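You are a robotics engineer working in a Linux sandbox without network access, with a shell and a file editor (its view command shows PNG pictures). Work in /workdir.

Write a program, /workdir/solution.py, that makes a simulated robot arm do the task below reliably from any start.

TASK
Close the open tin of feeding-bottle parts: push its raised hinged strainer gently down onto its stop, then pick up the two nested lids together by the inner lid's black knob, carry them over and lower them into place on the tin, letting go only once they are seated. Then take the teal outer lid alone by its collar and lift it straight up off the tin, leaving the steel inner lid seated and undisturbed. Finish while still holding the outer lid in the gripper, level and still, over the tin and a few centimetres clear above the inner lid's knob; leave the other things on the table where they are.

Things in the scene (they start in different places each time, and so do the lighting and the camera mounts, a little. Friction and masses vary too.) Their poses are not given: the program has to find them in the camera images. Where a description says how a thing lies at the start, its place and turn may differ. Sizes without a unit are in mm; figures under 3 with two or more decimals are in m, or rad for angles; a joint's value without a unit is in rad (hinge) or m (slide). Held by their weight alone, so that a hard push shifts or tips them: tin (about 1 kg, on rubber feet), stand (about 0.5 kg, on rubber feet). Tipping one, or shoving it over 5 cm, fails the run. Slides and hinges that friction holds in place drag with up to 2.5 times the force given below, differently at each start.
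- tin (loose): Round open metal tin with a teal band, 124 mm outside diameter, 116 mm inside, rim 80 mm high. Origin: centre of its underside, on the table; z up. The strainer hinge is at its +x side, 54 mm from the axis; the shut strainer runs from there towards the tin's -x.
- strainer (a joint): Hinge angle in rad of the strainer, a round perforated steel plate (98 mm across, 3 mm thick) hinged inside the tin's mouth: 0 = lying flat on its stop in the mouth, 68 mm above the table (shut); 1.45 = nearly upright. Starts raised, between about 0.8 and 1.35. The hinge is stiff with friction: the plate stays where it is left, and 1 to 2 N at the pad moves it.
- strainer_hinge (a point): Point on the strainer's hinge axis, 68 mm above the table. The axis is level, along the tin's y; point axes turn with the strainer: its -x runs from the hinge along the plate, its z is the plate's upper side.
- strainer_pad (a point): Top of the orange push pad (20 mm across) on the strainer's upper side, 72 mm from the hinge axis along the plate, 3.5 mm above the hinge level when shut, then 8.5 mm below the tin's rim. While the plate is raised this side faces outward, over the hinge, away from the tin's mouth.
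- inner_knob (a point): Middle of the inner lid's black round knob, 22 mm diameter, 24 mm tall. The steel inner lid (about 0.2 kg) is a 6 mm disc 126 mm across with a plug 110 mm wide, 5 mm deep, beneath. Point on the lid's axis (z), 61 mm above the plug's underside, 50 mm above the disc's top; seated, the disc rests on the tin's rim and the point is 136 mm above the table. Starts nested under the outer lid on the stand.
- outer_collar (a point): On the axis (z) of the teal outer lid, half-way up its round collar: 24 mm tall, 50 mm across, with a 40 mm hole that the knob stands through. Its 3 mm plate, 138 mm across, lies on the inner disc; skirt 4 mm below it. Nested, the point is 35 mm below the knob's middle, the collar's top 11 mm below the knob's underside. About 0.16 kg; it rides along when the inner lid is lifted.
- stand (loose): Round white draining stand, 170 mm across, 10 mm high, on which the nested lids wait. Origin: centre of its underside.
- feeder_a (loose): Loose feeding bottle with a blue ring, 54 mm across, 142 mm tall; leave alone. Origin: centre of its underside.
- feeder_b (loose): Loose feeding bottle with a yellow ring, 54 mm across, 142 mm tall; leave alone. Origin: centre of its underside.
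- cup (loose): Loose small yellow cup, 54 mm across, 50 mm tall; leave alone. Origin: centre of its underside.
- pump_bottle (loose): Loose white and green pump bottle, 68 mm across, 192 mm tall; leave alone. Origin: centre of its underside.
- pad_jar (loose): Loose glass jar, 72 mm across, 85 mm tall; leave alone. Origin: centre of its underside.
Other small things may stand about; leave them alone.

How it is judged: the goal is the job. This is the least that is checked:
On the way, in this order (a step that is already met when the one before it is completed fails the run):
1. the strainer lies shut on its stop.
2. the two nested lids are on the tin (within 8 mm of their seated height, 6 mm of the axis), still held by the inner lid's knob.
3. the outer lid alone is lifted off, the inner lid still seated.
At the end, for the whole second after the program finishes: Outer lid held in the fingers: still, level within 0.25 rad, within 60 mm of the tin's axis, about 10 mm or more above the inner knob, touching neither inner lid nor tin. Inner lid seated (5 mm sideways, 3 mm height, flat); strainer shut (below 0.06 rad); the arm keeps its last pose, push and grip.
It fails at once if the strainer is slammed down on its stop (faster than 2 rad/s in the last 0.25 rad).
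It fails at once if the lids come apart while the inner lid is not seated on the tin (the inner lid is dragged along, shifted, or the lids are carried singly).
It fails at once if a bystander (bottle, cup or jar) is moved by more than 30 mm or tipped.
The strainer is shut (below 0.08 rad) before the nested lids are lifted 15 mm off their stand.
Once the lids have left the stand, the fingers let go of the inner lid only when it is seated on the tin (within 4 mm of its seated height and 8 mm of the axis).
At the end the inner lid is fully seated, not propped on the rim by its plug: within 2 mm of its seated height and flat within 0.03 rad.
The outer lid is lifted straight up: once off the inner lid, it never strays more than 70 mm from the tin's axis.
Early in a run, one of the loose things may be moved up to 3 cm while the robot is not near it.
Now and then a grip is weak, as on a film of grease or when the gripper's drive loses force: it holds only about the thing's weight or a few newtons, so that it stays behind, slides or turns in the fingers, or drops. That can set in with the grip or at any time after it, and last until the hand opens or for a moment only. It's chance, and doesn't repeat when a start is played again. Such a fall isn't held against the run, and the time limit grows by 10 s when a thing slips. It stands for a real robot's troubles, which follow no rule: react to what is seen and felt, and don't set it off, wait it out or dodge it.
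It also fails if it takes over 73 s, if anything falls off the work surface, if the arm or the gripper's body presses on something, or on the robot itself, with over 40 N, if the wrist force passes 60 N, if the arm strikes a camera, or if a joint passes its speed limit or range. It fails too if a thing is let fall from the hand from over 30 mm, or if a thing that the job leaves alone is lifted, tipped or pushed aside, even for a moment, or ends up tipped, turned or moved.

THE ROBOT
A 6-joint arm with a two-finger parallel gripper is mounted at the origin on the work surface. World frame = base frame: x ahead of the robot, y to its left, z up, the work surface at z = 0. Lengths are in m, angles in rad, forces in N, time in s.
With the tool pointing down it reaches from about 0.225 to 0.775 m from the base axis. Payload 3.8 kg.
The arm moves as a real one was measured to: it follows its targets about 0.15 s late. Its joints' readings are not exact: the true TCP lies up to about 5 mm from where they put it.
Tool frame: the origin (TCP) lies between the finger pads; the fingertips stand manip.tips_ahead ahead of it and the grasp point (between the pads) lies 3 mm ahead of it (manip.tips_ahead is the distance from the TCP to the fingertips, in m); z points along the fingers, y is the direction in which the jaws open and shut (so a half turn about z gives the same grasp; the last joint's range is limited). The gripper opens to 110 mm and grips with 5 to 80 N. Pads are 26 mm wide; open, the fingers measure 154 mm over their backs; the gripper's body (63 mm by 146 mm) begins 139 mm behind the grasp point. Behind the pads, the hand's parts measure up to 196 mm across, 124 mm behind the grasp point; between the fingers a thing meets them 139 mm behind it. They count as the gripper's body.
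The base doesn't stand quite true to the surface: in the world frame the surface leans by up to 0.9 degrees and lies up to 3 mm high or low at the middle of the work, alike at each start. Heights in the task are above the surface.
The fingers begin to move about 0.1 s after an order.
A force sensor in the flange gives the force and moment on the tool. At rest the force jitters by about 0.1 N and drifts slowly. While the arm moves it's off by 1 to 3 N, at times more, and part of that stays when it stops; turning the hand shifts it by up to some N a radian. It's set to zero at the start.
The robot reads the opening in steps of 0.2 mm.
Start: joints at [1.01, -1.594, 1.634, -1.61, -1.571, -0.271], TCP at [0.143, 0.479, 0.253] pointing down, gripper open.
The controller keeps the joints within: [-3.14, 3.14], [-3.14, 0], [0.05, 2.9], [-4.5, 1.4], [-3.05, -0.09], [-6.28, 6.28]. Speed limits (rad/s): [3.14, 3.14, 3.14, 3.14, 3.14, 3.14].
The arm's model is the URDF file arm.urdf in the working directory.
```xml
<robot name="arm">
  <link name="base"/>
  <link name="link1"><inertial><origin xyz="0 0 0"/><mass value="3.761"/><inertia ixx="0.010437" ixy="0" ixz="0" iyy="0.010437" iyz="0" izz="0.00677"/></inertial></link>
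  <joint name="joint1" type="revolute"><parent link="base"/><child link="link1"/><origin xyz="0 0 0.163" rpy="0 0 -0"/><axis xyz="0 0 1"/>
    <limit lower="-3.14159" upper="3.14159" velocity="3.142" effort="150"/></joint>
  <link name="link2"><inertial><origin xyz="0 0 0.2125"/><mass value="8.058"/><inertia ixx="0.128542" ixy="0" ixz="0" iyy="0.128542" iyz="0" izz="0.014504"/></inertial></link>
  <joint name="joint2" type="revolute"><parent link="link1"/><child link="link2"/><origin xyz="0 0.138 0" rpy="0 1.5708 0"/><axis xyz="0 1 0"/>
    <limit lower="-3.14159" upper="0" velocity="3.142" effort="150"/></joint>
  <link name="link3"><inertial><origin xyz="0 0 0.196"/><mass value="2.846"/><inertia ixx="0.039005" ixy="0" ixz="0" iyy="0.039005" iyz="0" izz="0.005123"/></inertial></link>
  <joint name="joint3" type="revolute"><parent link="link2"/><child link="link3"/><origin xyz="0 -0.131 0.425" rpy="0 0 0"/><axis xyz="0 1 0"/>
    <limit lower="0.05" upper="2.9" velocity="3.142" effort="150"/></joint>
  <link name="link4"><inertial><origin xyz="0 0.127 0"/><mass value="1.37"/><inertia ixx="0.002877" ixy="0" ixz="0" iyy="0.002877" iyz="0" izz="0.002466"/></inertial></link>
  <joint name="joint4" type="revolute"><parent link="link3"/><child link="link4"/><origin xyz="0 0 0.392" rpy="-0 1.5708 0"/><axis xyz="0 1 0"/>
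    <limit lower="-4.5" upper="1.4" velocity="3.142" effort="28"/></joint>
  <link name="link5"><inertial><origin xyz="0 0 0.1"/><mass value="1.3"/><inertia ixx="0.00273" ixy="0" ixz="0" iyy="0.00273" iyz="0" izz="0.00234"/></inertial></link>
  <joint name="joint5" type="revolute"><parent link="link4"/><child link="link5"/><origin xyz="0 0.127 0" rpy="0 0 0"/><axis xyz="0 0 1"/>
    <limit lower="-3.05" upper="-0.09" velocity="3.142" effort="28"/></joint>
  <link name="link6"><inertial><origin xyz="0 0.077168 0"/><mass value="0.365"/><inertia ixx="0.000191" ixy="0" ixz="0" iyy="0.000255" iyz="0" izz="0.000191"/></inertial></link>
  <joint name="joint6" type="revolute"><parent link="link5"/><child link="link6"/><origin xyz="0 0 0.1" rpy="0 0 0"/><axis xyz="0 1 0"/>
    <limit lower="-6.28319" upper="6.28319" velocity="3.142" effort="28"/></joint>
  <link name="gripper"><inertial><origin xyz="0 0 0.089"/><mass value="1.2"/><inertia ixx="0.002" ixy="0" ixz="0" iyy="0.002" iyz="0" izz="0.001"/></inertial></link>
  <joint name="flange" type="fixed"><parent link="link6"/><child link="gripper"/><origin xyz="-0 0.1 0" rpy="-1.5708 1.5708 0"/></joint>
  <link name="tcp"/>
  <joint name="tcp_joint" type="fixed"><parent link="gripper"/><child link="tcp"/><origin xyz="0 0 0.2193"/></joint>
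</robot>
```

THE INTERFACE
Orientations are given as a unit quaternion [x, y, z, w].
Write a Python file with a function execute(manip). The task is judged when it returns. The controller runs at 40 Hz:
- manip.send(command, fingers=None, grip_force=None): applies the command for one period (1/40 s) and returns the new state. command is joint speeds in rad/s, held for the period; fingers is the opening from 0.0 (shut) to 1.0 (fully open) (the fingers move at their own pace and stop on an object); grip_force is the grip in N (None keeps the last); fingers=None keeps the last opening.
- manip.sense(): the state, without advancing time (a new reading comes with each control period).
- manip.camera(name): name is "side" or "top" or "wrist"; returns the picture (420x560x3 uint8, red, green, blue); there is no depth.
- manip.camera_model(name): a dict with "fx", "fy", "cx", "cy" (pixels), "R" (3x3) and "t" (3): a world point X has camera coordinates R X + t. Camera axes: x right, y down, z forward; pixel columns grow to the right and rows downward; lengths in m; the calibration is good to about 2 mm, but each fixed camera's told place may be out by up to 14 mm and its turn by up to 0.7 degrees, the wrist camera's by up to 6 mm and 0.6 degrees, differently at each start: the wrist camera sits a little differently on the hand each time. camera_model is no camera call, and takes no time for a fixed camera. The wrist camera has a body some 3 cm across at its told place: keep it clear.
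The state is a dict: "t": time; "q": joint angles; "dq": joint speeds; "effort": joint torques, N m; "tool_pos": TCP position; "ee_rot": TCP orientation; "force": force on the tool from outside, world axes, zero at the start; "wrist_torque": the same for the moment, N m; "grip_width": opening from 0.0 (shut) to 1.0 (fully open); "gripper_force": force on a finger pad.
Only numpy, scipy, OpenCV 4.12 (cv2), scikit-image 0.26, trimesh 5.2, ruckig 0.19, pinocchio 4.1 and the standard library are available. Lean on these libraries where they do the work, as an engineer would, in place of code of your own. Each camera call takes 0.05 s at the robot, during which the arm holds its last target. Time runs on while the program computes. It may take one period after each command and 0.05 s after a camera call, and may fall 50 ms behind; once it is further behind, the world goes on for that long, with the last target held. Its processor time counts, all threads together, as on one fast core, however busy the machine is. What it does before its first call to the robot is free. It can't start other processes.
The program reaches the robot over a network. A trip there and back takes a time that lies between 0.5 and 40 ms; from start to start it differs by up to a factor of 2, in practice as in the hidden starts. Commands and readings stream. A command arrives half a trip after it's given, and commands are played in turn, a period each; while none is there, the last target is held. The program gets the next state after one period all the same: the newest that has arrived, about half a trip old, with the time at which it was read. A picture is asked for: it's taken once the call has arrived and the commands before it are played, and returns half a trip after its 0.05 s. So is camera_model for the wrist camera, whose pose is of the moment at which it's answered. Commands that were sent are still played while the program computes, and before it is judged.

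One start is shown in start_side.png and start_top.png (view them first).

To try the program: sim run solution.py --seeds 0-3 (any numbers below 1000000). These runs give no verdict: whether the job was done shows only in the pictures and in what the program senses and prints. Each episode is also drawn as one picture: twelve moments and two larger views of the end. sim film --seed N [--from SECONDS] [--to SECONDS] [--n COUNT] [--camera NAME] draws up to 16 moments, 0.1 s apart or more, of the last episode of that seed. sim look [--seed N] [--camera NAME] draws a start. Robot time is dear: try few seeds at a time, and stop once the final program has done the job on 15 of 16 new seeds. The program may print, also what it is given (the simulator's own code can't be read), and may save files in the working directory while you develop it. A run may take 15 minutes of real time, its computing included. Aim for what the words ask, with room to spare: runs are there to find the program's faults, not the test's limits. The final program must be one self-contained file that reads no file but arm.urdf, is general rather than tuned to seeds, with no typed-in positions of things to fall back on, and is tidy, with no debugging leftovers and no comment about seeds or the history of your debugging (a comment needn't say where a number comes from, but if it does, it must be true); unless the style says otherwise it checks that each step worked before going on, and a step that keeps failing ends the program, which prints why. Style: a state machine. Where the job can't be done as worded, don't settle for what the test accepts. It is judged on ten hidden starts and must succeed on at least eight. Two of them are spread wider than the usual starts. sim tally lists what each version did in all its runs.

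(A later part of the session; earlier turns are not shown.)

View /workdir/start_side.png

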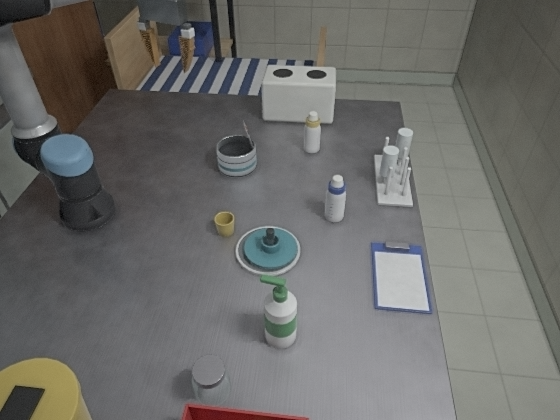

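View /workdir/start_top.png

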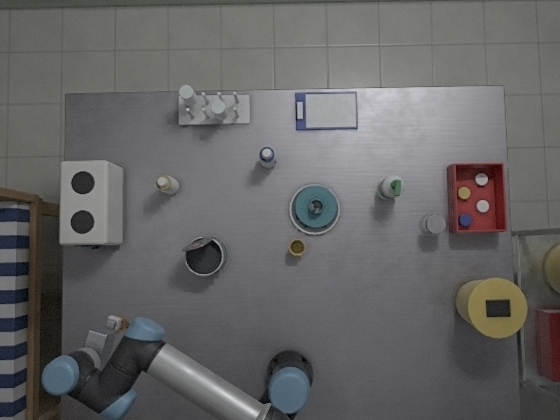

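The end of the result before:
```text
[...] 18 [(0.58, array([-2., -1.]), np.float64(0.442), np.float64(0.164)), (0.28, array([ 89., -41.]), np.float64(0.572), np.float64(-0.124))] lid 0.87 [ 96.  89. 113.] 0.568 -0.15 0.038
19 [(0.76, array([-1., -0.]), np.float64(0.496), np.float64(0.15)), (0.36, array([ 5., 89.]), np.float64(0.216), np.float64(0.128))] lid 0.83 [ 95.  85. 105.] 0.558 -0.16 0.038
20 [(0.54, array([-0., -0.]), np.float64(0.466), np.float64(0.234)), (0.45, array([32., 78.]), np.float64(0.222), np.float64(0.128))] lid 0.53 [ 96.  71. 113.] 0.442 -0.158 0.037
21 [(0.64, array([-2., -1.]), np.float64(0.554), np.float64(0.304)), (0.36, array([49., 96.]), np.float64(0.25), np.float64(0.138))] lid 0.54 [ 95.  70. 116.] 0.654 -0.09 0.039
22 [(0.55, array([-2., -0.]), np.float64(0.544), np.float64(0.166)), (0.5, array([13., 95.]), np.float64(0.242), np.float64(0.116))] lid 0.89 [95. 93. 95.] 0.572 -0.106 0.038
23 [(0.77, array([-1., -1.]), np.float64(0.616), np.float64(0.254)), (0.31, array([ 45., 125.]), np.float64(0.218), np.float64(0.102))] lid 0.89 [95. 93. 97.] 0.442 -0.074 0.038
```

```bash
cd /workdir; cat > probe1.py <<'E'
import numpy as np, pickle, cv2, time, pinocchio as pin, ruckig
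from scipy.spatial.transform import Rotation as Ro
np.set_printoptions(precision=4,suppress=True)
DT=1/40
M=pin.buildModelFromUrdf('arm.urdf');D=M.createData();F=M.getFrameId('tcp')
def rot(yaw):
    c,s=np.cos(yaw),np.sin(yaw); return np.array([[-c,-s,0],[-s,c,0],[0,0,-1.]])
def ik(p,q):
    q=q.copy()
    for _ in range(3):
        J=pin.computeFrameJacobian(M,D,q,F,pin.LOCAL_WORLD_ALIGNED); pin.framesForwardKinematics(M,D,q);T=D.oMf[F]
        q+=np.linalg.solve(J,np.r_[p[:3]-T.translation,pin.log3(rot(p[3])@T.rotation.T)])
    return q
def plan(im,k,z,c=0.002):
    R=k['R'];t=k['t'];K=np.array([[k['fx'],0,k['cx']],[0,k['fy'],k['cy']],[0,0,1]])
    H=K@np.c_[R[:,0]*c,R[:,1]*c,R@[0.3,-0.5,z]+t]
    return cv2.warpPerspective(im,H,(int(.45/c),int(1./c)),flags=cv2.INTER_LINEAR|cv2.WARP_INVERSE_MAP)
def coarse(im,k):
    g=plan(np.log(im.mean(2).astype(np.float32)+10),k,0.08)
    p=40;G=np.pad(g,p,mode='edge');h,w=g.shape;sc=np.zeros_like(g)
    def sh(r,a):
        dx,dy=int(round(r*np.cos(a)/2)),int(round(r*np.sin(a)/2));return G[p+dy:p+dy+h,p+dx:p+dx+w]
    for a in np.arange(40)*2*np.pi/40:
        m=sh(60,a); sc+=np.clip(np.minimum(m-sh(52,a),m-sh(67,a)+0.1),-.1,.3)
    y,x=np.unravel_index(sc.argmax(),sc.shape); tin=np.array([.3+x*.002,-.5+y*.002])
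    b=plan(im,k,.025).astype(np.float32); f=cv2.blur(np.clip(b[...,1:].min(2)-b[...,0],0,20),(60,60))
    y,x=np.unravel_index(f.argmax(),f.shape); return tin,np.array([.3+x*.002,-.5+y*.002])
def execute(m):
    s=m.sense(); st={'q':s['q'].copy()}; R=Ro.from_quat(s['ee_rot']).as_matrix()
    st['p']=np.r_[s['tool_pos'],np.arctan2(-R[1,0],-R[0,0])]; log=[];views=[]
    def step(p,**kw):
        q=ik(p,st['q']); s=m.send((q-st['q'])/DT,**kw); st['q']=q;st['p']=np.array(p); log.append((s,q,st['p'])); return s
    def move(g):
        o=ruckig.Ruckig(4);i=ruckig.InputParameter(4);tr=ruckig.Trajectory(4)
        i.current_position=st['p'];i.target_position=g;i.max_velocity=[.4,.4,.3,1.6];i.max_acceleration=[1,1,1,4];i.max_jerk=[6,6,6,25];i.synchronization=ruckig.Synchronization.Phase
        o.calculate(i,tr)
        for t in np.arange(DT,tr.duration+DT,DT): step(np.array(tr.at_time(min(t,tr.duration))[0]))
    def view(tag,c='wrist',n=14):
        for _ in range(n): step(st['p'])
        im=m.camera(c);k=m.camera_model(c);views.append((tag,im,k,m.sense(),st['p'].copy()));return im,k
    view('side','side',0); tin,lid=coarse(*view('top','top',0)); print(tin,lid)
    for z,y in [(.25,0),(.25,-.8),(.25,.8)]:
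        move([*tin,z,y]); view('tin')
    move([*lid,.25,0]);view('lid')
    for z,y in [(.14,.8),(.14,-.8),(.14,0)]:
        move([*lid,z,y]); view('lid')
    pickle.dump((views,log),open('d/p1_%d.pkl'%(abs(tin[1])*1000),'wb'))
E
sim run probe1.py --seeds 3-6; ls d/*.pkl
python3 -c "
import pickle,glob,cv2,numpy as np
r=[]
for f in sorted(glob.glob('d/p1_*')):
    v,l=pickle.load(open(f,'rb')); r.append(np.hstack([v[i][1] for i in (2,3,8)]))
cv2.imwrite('d/z.png',np.vstack(r)[...,::-1])"
```

View /workdir/d/z.png

```text
seed 3: ran (13.57 s)
  peaks (forces smoothed over 0.04 s; joint_speed as a share of its limit): {'wrist_N': 1.86, 'joint_speed': 0.51}
  printed:
    [0.442 0.226] [ 0.506 -0.186]
seed 4: ran (14.74 s)
  peaks (forces smoothed over 0.04 s; joint_speed as a share of its limit): {'wrist_N': 1.68, 'joint_speed': 0.51}
  printed:
    [ 0.484 -0.29 ] [0.636 0.136]
seed 5: ran (14.47 s)
  peaks (forces smoothed over 0.04 s; joint_speed as a share of its limit): {'wrist_N': 1.74, 'joint_speed': 0.51}
  printed:
    [ 0.526 -0.214] [0.622 0.184]
seed 6: ran (13.42 s)
  peaks (forces smoothed over 0.04 s; joint_speed as a share of its limit): {'wrist_N': 2.01, 'joint_speed': 0.51}
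  printed:
    [0.612 0.076] [ 0.48  -0.116]
seed 3 drawn, picture: /workdir/pics/film_5_3.png
seed 4 drawn, picture: /workdir/pics/film_5_4.png
seed 5 drawn, picture: /workdir/pics/film_5_5.png
seed 6 drawn, picture: /workdir/pics/film_5_6.png
4 run
d/p0.pkl
d/p1_213.pkl
d/p1_225.pkl
d/p1_290.pkl
d/p1_76.pkl
```

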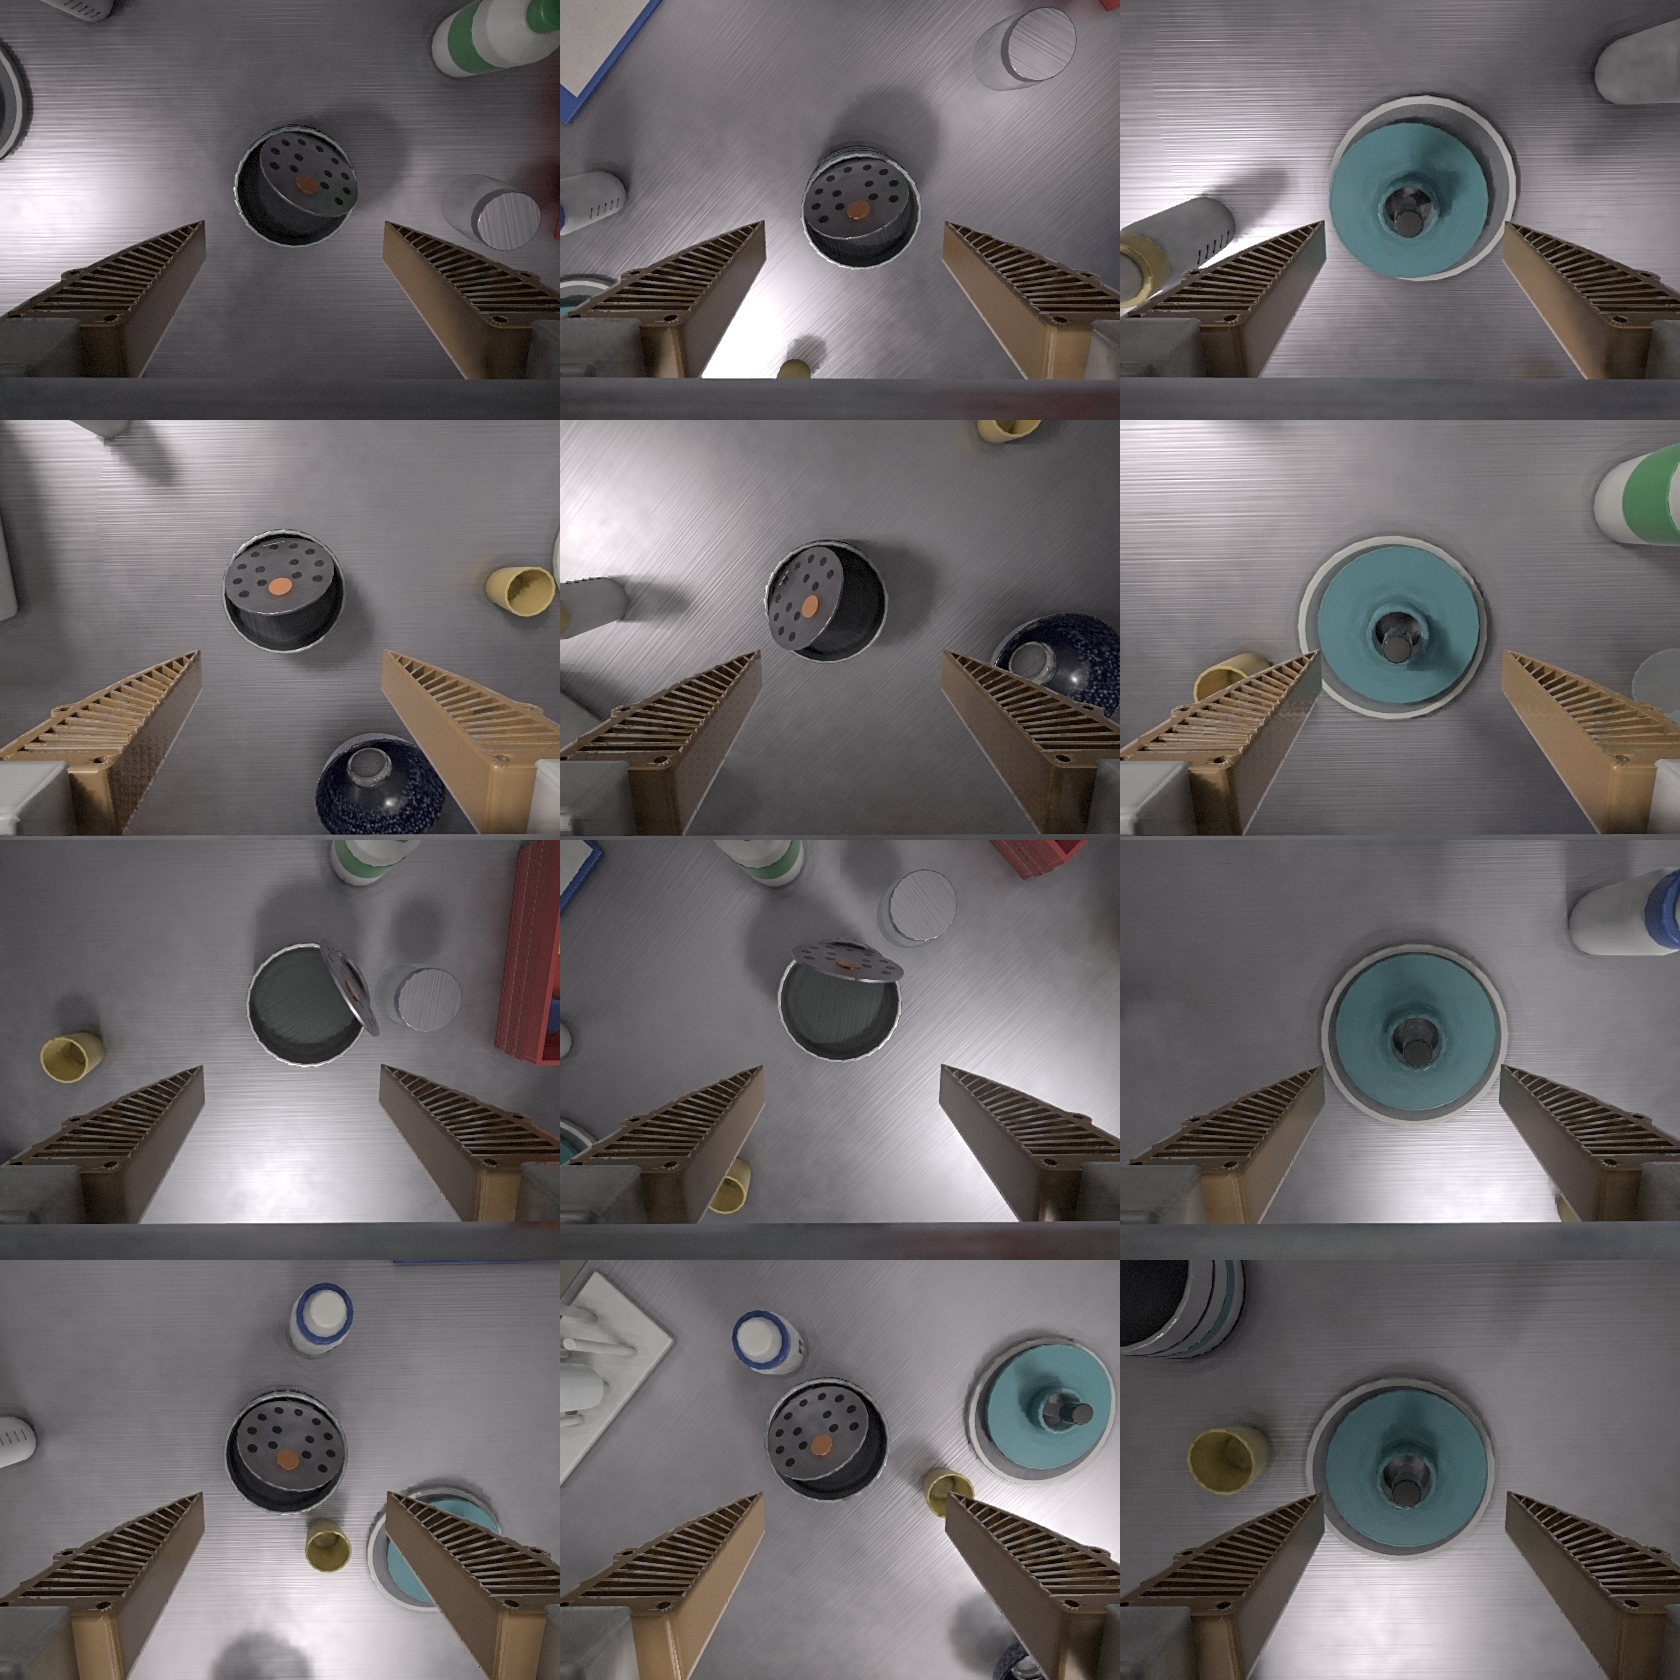

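```bash
cd /workdir; cat > a1.py <<'E'
import pickle,glob,cv2,numpy as np
from scipy.spatial.transform import Rotation as Ro
np.set_printoptions(precision=4,suppress=True,linewidth=160)
r=[]
for f in sorted(glob.glob('d/p1_*')):
    v,l=pickle.load(open(f,'rb')); 
    r.append(np.hstack([cv2.resize(v[i][1][90:290,185:385],None,fx=2.5,fy=2.5,interpolation=cv2.INTER_CUBIC) for i in (2,4,8)]))
    print(f,{a:round(v[2][2][a],1) for a in('fx','cx','cy')})
    for tag,im,k,s,p in v[2:]:
        Rt=Ro.from_quat(s['ee_rot']).as_matrix();R=k['R'];t=k['t']
        print(tag,round(s['t'],2),(s['tool_pos']-p[:3])*1000,Rt.T@(-R.T@t-s['tool_pos']),Ro.from_matrix(Rt.T@R.T).as_rotvec(),s['force'].round(2))
for s,q,p in l[14:130:3]: print(round(s['t'],3),((s['tool_pos']-p[:3])*1000).round(2),s['force'].round(2),s['wrist_torque'].round(3))
cv2.imwrite('d/z.png',np.vstack(r)[...,::-1])
E
python3 a1.py
```

View /workdir/d/z.png

```text
d/p1_213.pkl {'fx': 376.5, 'cx': 283.3, 'cy': 209.6}
tin 2.81 [-0.021  -0.0038  0.0008] [-0.0758  0.0049 -0.1996] [-0.1827  0.1822 -1.564 ] [ 2.86 -1.24  0.07]
tin 4.28 [-0.005  -0.0235  0.0011] [-0.0758  0.0049 -0.1996] [-0.1826  0.1822 -1.564 ] [ 3.66 -2.91  0.18]
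tin 6.26 [-0.0013 -0.0017  0.0065] [-0.0758  0.0049 -0.1996] [-0.1827  0.1822 -1.564 ] [ 1.59  0.2  -0.02]
lid 8.23 [-0.0013 -0.0118 -0.0228] [-0.0758  0.0049 -0.1996] [-0.1826  0.1822 -1.564 ] [ 3.08 -1.27 -0.12]
lid 9.72 [-0.0005 -0.0156  0.0133] [-0.0758  0.0049 -0.1996] [-0.1827  0.1822 -1.564 ] [1.48 0.03 0.25]
lid 11.69 [ 0.0046 -0.0152  0.0069] [-0.0758  0.0049 -0.1996] [-0.1826  0.1822 -1.564 ] [ 3.48 -3.05  0.62]
lid 13.17 [ 0.0212 -0.0253  0.0071] [-0.0758  0.0049 -0.1996] [-0.1827  0.1822 -1.564 ] [ 3.17 -0.99  0.41]
d/p1_225.pkl {'fx': 376.5, 'cx': 283.3, 'cy': 209.6}
tin 1.88 [ 0.0139 -0.0108 -0.0029] [-0.0758  0.0049 -0.1996] [-0.1827  0.1822 -1.564 ] [-0.21 -1.33 -0.51]
tin 3.36 [ 0.0039 -0.0186  0.0028] [-0.0758  0.0049 -0.1996] [-0.1826  0.1822 -1.5641] [-0.58 -2.43 -0.44]
tin 5.33 [ 0.0113 -0.0132  0.0064] [-0.0758  0.0049 -0.1996] [-0.1827  0.1822 -1.564 ] [ 0.38 -0.34 -0.52]
lid 7.33 [-0.008  -0.023  -0.0057] [-0.0758  0.0049 -0.1996] [-0.1826  0.1822 -1.5641] [ 0.06 -1.7  -0.34]
lid 8.82 [-0.0075 -0.0263  0.0055] [-0.0758  0.0049 -0.1996] [-0.1827  0.1822 -1.564 ] [ 0.42 -0.48 -0.54]
lid 10.79 [-0.0211 -0.0157  0.0055] [-0.0758  0.0049 -0.1996] [-0.1826  0.1822 -1.564 ] [-0.92 -2.05 -0.25]
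lid 12.27 [-0.0004 -0.0054  0.0184] [-0.0758  0.0049 -0.1996] [-0.1827  0.1822 -1.564 ] [-0.05 -1.58 -0.06]
d/p1_290.pkl {'fx': 376.5, 'cx': 283.3, 'cy': 209.6}
tin 3.01 [-0.0076  0.0208 -0.0077] [-0.0758  0.0049 -0.1996] [-0.1826  0.1822 -1.564 ] [0.21 4.64 0.01]
tin 4.48 [0.0131 0.0018 0.024 ] [-0.0758  0.0049 -0.1996] [-0.1826  0.1822 -1.564 ] [2.39 5.19 0.  ]
tin 6.46 [ 0.0107 -0.0066 -0.0023] [-0.0758  0.0049 -0.1996] [-0.1826  0.1822 -1.564 ] [-0.61  1.55 -0.  ]
lid 8.51 [-0.0171  0.0105 -0.0113] [-0.0758  0.0049 -0.1997] [-0.1826  0.1821 -1.564 ] [ 0.55  4.27 -0.07]
lid 9.99 [ 0.0231 -0.0123  0.021 ] [-0.0758  0.0049 -0.1996] [-0.1826  0.1822 -1.564 ] [-0.22  1.59  0.41]
lid 11.97 [ 0.0195 -0.0276  0.0195] [-0.0758  0.0049 -0.1996] [-0.1827  0.1822 -1.564 ] [2.76 5.1  0.11]
lid 13.44 [-0.0078 -0.0086  0.0094] [-0.0758  0.0049 -0.1996] [-0.1826  0.1822 -1.564 ] [0.5  4.24 0.61]
d/p1_76.pkl {'fx': 376.5, 'cx': 283.3, 'cy': 209.6}
tin 2.26 [-0.0214  0.0359 -0.042 ] [-0.0758  0.0049 -0.1997] [-0.1826  0.1821 -1.564 ] [ 1.91 -3.69 -0.2 ]
tin 3.73 [-0.008   0.0316 -0.0171] [-0.0758  0.0049 -0.1996] [-0.1826  0.1822 -1.564 ] [ 0.9  -6.63  0.09]
tin 5.71 [ 0.0047  0.0377 -0.0185] [-0.0758  0.0049 -0.1996] [-0.1826  0.1822 -1.564 ] [ 0.93 -0.86  0.09]
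lid 7.19 [0.0282 0.0248 0.0159] [-0.0758  0.0049 -0.1996] [-0.1827  0.1822 -1.564 ] [ 2.2  -3.75  0.28]
lid 8.67 [0.0135 0.0047 0.0152] [-0.0758  0.0049 -0.1996] [-0.1827  0.1821 -1.564 ] [ 1.28 -0.92  0.32]
lid 10.64 [0.0146 0.0019 0.0075] [-0.0758  0.0049 -0.1996] [-0.1827  0.1822 -1.564 ] [ 0.33 -7.02  0.27]
lid 12.12 [ 0.0004  0.0253 -0.0074] [-0.0758  0.0049 -0.1996] [-0.1826  0.1822 -1.564 ] [ 2.08 -3.91  0.5 ]
0.475 [-27.43  23.73   0.14] [-1.45  0.34 -1.14] [0.206 0.264 0.013]
0.55 [-37.08  32.32   0.27] [-0.96  1.98 -0.34] [0.218 0.268 0.003]
0.625 [-45.16  39.78   0.38] [-0.74  1.47 -0.37] [0.187 0.225 0.006]
0.7 [-49.95  44.5    0.45] [0.1  0.59 0.63] [ 0.111  0.13  -0.001]
0.775 [-51.88  46.67   0.47] [-0.94 -1.77  2.93] [ 0.046  0.04  -0.019]
0.85 [-52.56  47.6    0.47] [ 0.83 -0.22  0.66] [ 0.003 -0.007 -0.018]
0.925 [-52.87  48.04   0.5 ] [ 0.71  0.11 -0.62] [-0.011 -0.018 -0.026]
1.0 [-53.03  48.24   0.45] [ 1.18 -0.02  0.54] [-0.038 -0.032 -0.035]
1.075 [-53.16  48.39   0.51] [ 1.14 -2.29 -0.07] [-0.039 -0.047 -0.05 ]
1.15 [-53.25  48.46   0.57] [ 4.76 -1.34  0.97] [-0.059 -0.055 -0.065]
1.225 [-53.32  48.49   0.67] [ 4.72 -2.36  0.  ] [-0.069 -0.056 -0.061]
1.3 [-53.39  48.48   0.76] [ 3.53 -1.99 -0.25] [-0.072 -0.069 -0.091]
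1.375 [-52.43  47.56   0.85] [ 2.99 -4.   -0.49] [-0.099 -0.081 -0.096]
1.45 [-48.54  44.05   0.9 ] [ 4.45 -2.46  0.17] [-0.169 -0.163 -0.105]
1.525 [-41.36  37.54   0.8 ] [ 3.79 -5.06  1.6 ] [-0.266 -0.257 -0.122]
1.6 [-32.43  29.33   0.59] [ 2.02 -5.7   1.07] [-0.328 -0.302 -0.133]
1.675 [-22.81  20.46   0.29] [ 2.14 -5.68  0.45] [-0.349 -0.322 -0.136]
1.75 [-13.39  11.91   0.02] [ 3.09 -5.06 -0.83] [-0.356 -0.318 -0.132]
1.825 [-6.18  5.36 -0.18] [ 2.77 -4.93  0.09] [-0.31  -0.269 -0.138]
1.9 [-2.35  1.95 -0.19] [ 2.45 -4.23 -0.34] [-0.234 -0.18  -0.145]
1.975 [-0.85  0.67 -0.18] [ 2.3  -3.97 -0.1 ] [-0.172 -0.117 -0.143]
2.05 [-0.29  0.24 -0.08] [ 1.96 -3.83 -0.23] [-0.152 -0.076 -0.147]
2.125 [-0.11  0.09 -0.07] [ 1.95 -3.71  0.06] [-0.134 -0.069 -0.142]
2.2 [-0.04  0.03 -0.02] [ 1.95 -3.74  0.  ] [-0.137 -0.064 -0.14 ]
2.333 [ 0.    0.02 -0.01] [ 2.02 -3.72 -0.15] [-0.136 -0.069 -0.138]
2.408 [ 0.    0.   -0.01] [ 1.76 -3.79 -0.06] [-0.135 -0.061 -0.132]
2.483 [ 0.    0.03 -0.03] [ 1.96 -3.98  0.18] [-0.138 -0.064 -0.14 ]
2.558 [-0.01  0.02 -0.02] [ 2.26 -4.15  0.16] [-0.137 -0.072 -0.137]
2.633 [-0.01  0.04 -0.02] [ 2.07 -3.93  0.45] [-0.142 -0.075 -0.145]
2.708 [ 0.01  0.02 -0.02] [ 1.95 -4.08 -0.6 ] [-0.147 -0.07  -0.148]
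2.783 [ 0.01  0.02 -0.01] [ 1.85 -5.62  0.05] [-0.167 -0.056 -0.159]
2.858 [-0.01  0.03 -0.01] [ 1.53 -4.97  0.07] [-0.169 -0.064 -0.177]
2.933 [ 0.    0.03 -0.03] [ 1.33 -5.43 -0.43] [-0.18  -0.059 -0.197]
3.008 [-0.    0.03 -0.05] [ 0.86 -5.54 -0.21] [-0.191 -0.047 -0.211]
3.083 [ 0.    0.04 -0.  ] [ 1.42 -5.57 -0.1 ] [-0.203 -0.042 -0.229]
3.158 [0.01 0.04 0.  ] [ 0.89 -5.18  0.4 ] [-0.209 -0.041 -0.234]
3.233 [ 0.01  0.   -0.02] [ 1.08 -5.95  0.34] [-0.205 -0.04  -0.228]
3.308 [-0.    0.02  0.  ] [ 0.91 -6.53 -0.16] [-0.219 -0.031 -0.251]
3.383 [-0.    0.01  0.  ] [ 0.65 -6.75 -0.03] [-0.221 -0.027 -0.244]
```

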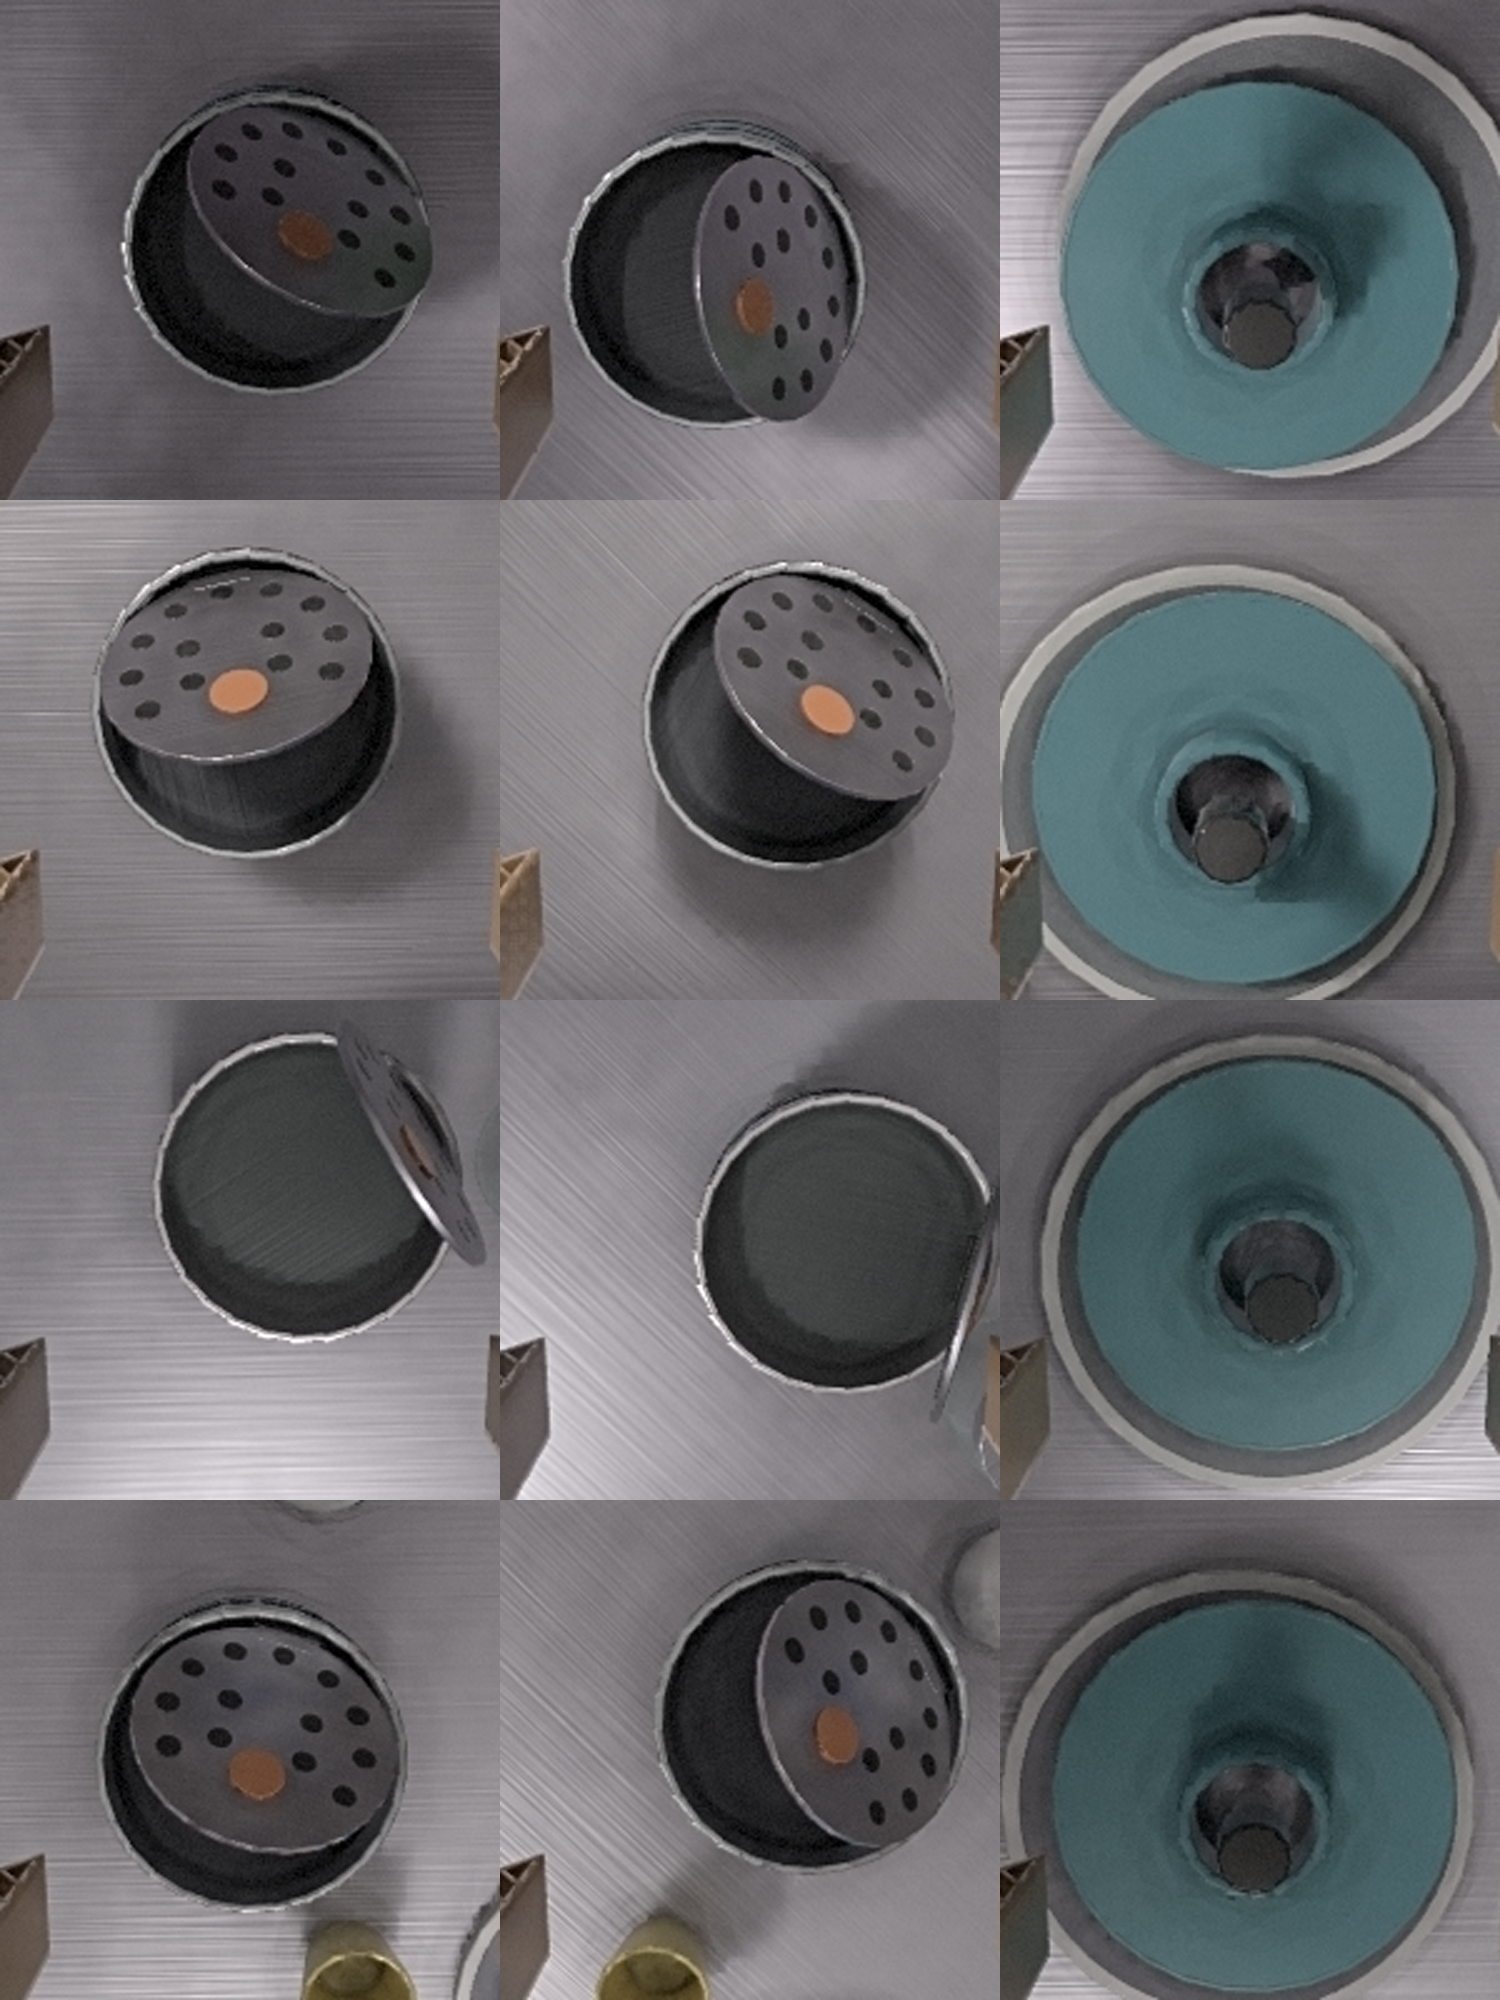

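```bash
cd /workdir; cat > v1.py <<'E'
import pickle,glob,cv2,numpy as np,time
from scipy.spatial.transform import Rotation as Ro
from scipy.optimize import least_squares
from scipy.ndimage import gaussian_filter1d
np.set_printoptions(precision=2,suppress=True,linewidth=160)
class View:
    def __init__(s,im,k): s.im=im.astype(np.float32); s.K=np.array([[k['fx'],0,k['cx']],[0,k['fy'],k['cy']],[0,0,1]]);s.R=k['R'];s.t=k['t'];s.o=-s.R.T@s.t
    def px(s,X):
        c=(X@s.R.T+s.t)@s.K.T; return (c[...,:2]/c[...,2:]).astype(np.float32)
    def sample(s,img,X):
        p=s.px(X).reshape(len(X),-1,2); return cv2.remap(img,p,None,cv2.INTER_LINEAR,borderMode=cv2.BORDER_REPLICATE).reshape(X.shape[:-1])
def fit(v,img,c,r,reaches):
    a=np.arange(120)*2*np.pi/120;u=np.c_[np.cos(a),np.sin(a),0*a]
    for reach in reaches:
        off=np.arange(-reach,reach,.00025)
        X=c+u[:,None]*(r+off)[None,:,None]
        g=gaussian_filter1d(v.sample(img,X),2.5,axis=1,order=1,mode='nearest')
        i=g.argmax(1);st=g.max(1);ok=(st>0.3*np.median(st))&(i>0)&(i<len(off)-1)
        rays=X[np.arange(120),i][ok]-v.o
        def res(c): return (np.linalg.norm(v.o[:2]+rays[:,:2]*((c[2]-v.o[2])/rays[:,2:])-c[:2],axis=1)-r)*1000
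        c=least_squares(res,c,loss='cauchy',f_scale=reach*100,x_scale=.001).x
    e=res(c); return c,(abs(e)<.7).sum()/120,e[abs(e)<.7].std()
def search(v,img,c,r,w,span=.04):
    g=np.arange(-span,span,.002);C=c+np.stack(np.meshgrid(g,g,[0]),-1).reshape(-1,3)
    a=np.arange(36)*2*np.pi/36;u=np.c_[np.cos(a),np.sin(a),0*a]
    d=v.sample(img,C[:,None]+u*(r+w))-v.sample(img,C[:,None]+u*(r-w))
    return C[np.clip(d,-.2,.5).mean(1).argmax()]
if __name__=='__main__':
  for f in sorted(glob.glob('d/p1_*')):
    vs,l=pickle.load(open(f,'rb')); obs=[];print(f)
    for tag,im,k,s,p in vs[2:]:
        v=View(im,k);t0=time.time()
        if tag=='tin':
            img=np.log(v.im.mean(2)+15);c=search(v,img,np.r_[p[:2],.08],.0575,.0025);c,n,sd=fit(v,img,c,.058,[.005,.003,.002])
        else:
            img=-np.clip((v.im[...,1:].min(2)-v.im[...,0])/20,0,2);c=search(v,img,np.r_[p[:2],.024],.069,.004);c,n,sd=fit(v,img,c,.069,[.008,.003,.002])
        print(tag,p[2:],c*1000,round(n,2),round(sd,2),round(time.time()-t0,3))
        Rt=Ro.from_quat(s['ee_rot']).as_matrix();obs.append((tag,Rt,s['tool_pos'],Rt.T@(c-v.o),Rt.T@(v.o-s['tool_pos'])))
    for sel in (obs,obs[:3],obs[3:]):
      def pts(x): return np.array([P+Rt@(o+x[:3]+Ro.from_rotvec(x[3:]).apply(d)) for _,Rt,P,d,o in sel])
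      def res(x):
        W=pts(x);tg=np.array([o[0] for o in sel])
        for n in set(tg): W[tg==n]-=W[tg==n].mean(0)
        return np.r_[(W/[.0003,.0003,.001]).ravel(),x[:3]/.004,x[3:]/.007]
      r=least_squares(res,np.zeros(6),x_scale=.001);print(r.x*1000); print((pts(r.x)*1000).ravel())
E
python3 v1.py
```

```text
d/p1_213.pkl
tin [ 0.25 -0.  ] [ 534.1  -220.86   77.7 ] 0.82 0.27 0.039
tin [ 0.25 -0.8 ] [ 505.82 -211.24   77.12] 0.93 0.27 0.03
tin [0.25 0.8 ] [ 508.06 -206.32   77.06] 0.78 0.25 0.03
lid [0.25 0.  ] [627.78 184.82  18.88] 0.98 0.24 0.035
lid [0.14 0.8 ] [627.7  187.74  20.09] 1.0 0.2 0.034
lid [ 0.14 -0.8 ] [625.11 183.15  19.39] 1.0 0.25 0.036
lid [ 0.14 -0.  ] [627.25 184.84  19.56] 1.0 0.2 0.033
[ 1.51  1.41  0.07 -3.72 11.93  0.48]
[ 528.16 -218.04   78.43  503.71 -205.     78.11  501.89 -208.6    78.06  621.13  187.86   19.66  622.11  185.76   20.85  623.29  188.8    20.2   621.93
  187.47   20.34]
[ 6.96  3.09  0.08 -1.47  3.41  0.93]
[ 525.86 -217.16   77.85  502.74 -202.73   77.33  499.67 -209.63   77.29]
[ 2.    1.56  0.   -0.7   3.69  0.39]
[624.19 186.71  19.14 624.19 186.73  20.34 624.19 186.69  19.66 624.08 186.65  19.82]
d/p1_225.pkl
tin [0.25 0.  ] [467.17 230.99  81.56] 0.78 0.24 0.033
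tin [ 0.25 -0.8 ] [467.71 231.83  80.18] 0.78 0.23 0.028
tin [0.25 0.8 ] [466.56 229.98  80.92] 0.78 0.32 0.034
lid [ 0.25 -0.  ] [ 508.53 -176.56   25.15] 1.0 0.26 0.034
lid [0.14 0.8 ] [ 508.44 -177.64   25.47] 1.0 0.21 0.033
lid [ 0.14 -0.8 ] [ 509.09 -175.77   24.88] 1.0 0.2 0.034
lid [ 0.14 -0.  ] [ 508.36 -176.56   25.01] 0.99 0.22 0.036
[-1.62 -0.4  -0.    0.58  1.08 -0.11]
[ 468.4   230.37   81.61  468.12  230.52   80.24  467.86  230.43   80.99  509.69 -177.22   25.23  509.76 -177.14   25.55  509.56 -177.1    24.97  509.64
 -177.15   25.09]
[-0.91 -0.69 -0.    0.17 -0.8  -0.17]
[468.38 230.22  81.52 468.   230.43  80.13 467.95 230.31  80.88]
[-1.6  -0.42  0.    0.09  0.98 -0.12]
[ 509.72 -177.02   25.22  509.67 -177.03   25.54  509.67 -177.01   24.96  509.65 -177.02   25.08]
d/p1_290.pkl
tin [ 0.25 -0.  ] [ 514.91 -308.72   76.45] 0.8 0.23 0.027
tin [ 0.25 -0.8 ] [ 515.16 -308.92   76.92] 0.79 0.25 0.027
tin [0.25 0.8 ] [ 514.93 -308.63   76.98] 0.88 0.23 0.028
lid [0.25 0.  ] [648.65 130.87  18.27] 0.99 0.29 0.037
lid [0.14 0.8 ] [648.68 130.72  19.63] 0.98 0.24 0.035
lid [ 0.14 -0.8 ] [648.73 130.97  18.98] 1.0 0.22 0.034
lid [ 0.14 -0.  ] [648.48 130.73  18.51] 1.0 0.23 0.036
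[-0.35  0.12 -0.    0.61  0.93  0.02]
[ 514.91 -308.82   76.51  515.08 -308.99   76.96  515.   -308.7    77.07  648.6   130.73   18.33  648.77  130.7    19.7   648.72  130.88   19.04  648.53
  130.66   18.58]
[ 0.17 -0.11 -0.    0.14 -0.03 -0.02]
[ 514.75 -308.88   76.46  514.93 -308.91   76.92  514.93 -308.86   76.99]
[-0.32  0.1  -0.    0.38  0.36  0.02]
[648.81 130.81  18.29 648.83 130.85  19.66 648.86 130.81  19.01 648.68 130.72  18.54]
d/p1_76.pkl
tin [ 0.25 -0.  ] [614.9   79.54  83.77] 0.93 0.29 0.029
tin [ 0.25 -0.8 ] [638.6   79.42  84.6 ] 0.93 0.24 0.027
tin [0.25 0.8 ] [640.34  76.24  85.12] 0.84 0.25 0.027
lid [0.25 0.  ] [ 479.37 -113.27   25.17] 0.97 0.25 0.035
lid [0.14 0.8 ] [ 481.21 -114.24   26.16] 1.0 0.21 0.034
lid [ 0.14 -0.8 ] [ 478.97 -111.24   25.49] 0.99 0.23 0.035
lid [ 0.14 -0.  ] [ 479.25 -113.27   25.5 ] 0.98 0.22 0.035
[-1.05  1.51 -0.15  0.96 -9.54  0.38]
[ 619.44   80.72   83.24  642.6    76.98   84.18  642.64   80.3    84.78  484.47 -112.15   24.62  483.15 -110.49   25.63  482.68 -113.28   24.89  483.29
 -112.04   24.94]
[ -2.22   0.88  -0.15   0.21 -12.07   0.2 ]
[621.54  80.36  83.06 643.8   75.23  84.05 644.37  81.56  84.62]
[-2.    1.38 -0.   -0.51 -0.4   0.29]
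[ 481.54 -111.65   25.14  481.57 -111.64   26.13  481.57 -111.67   25.45  481.37 -111.71   25.47]
```

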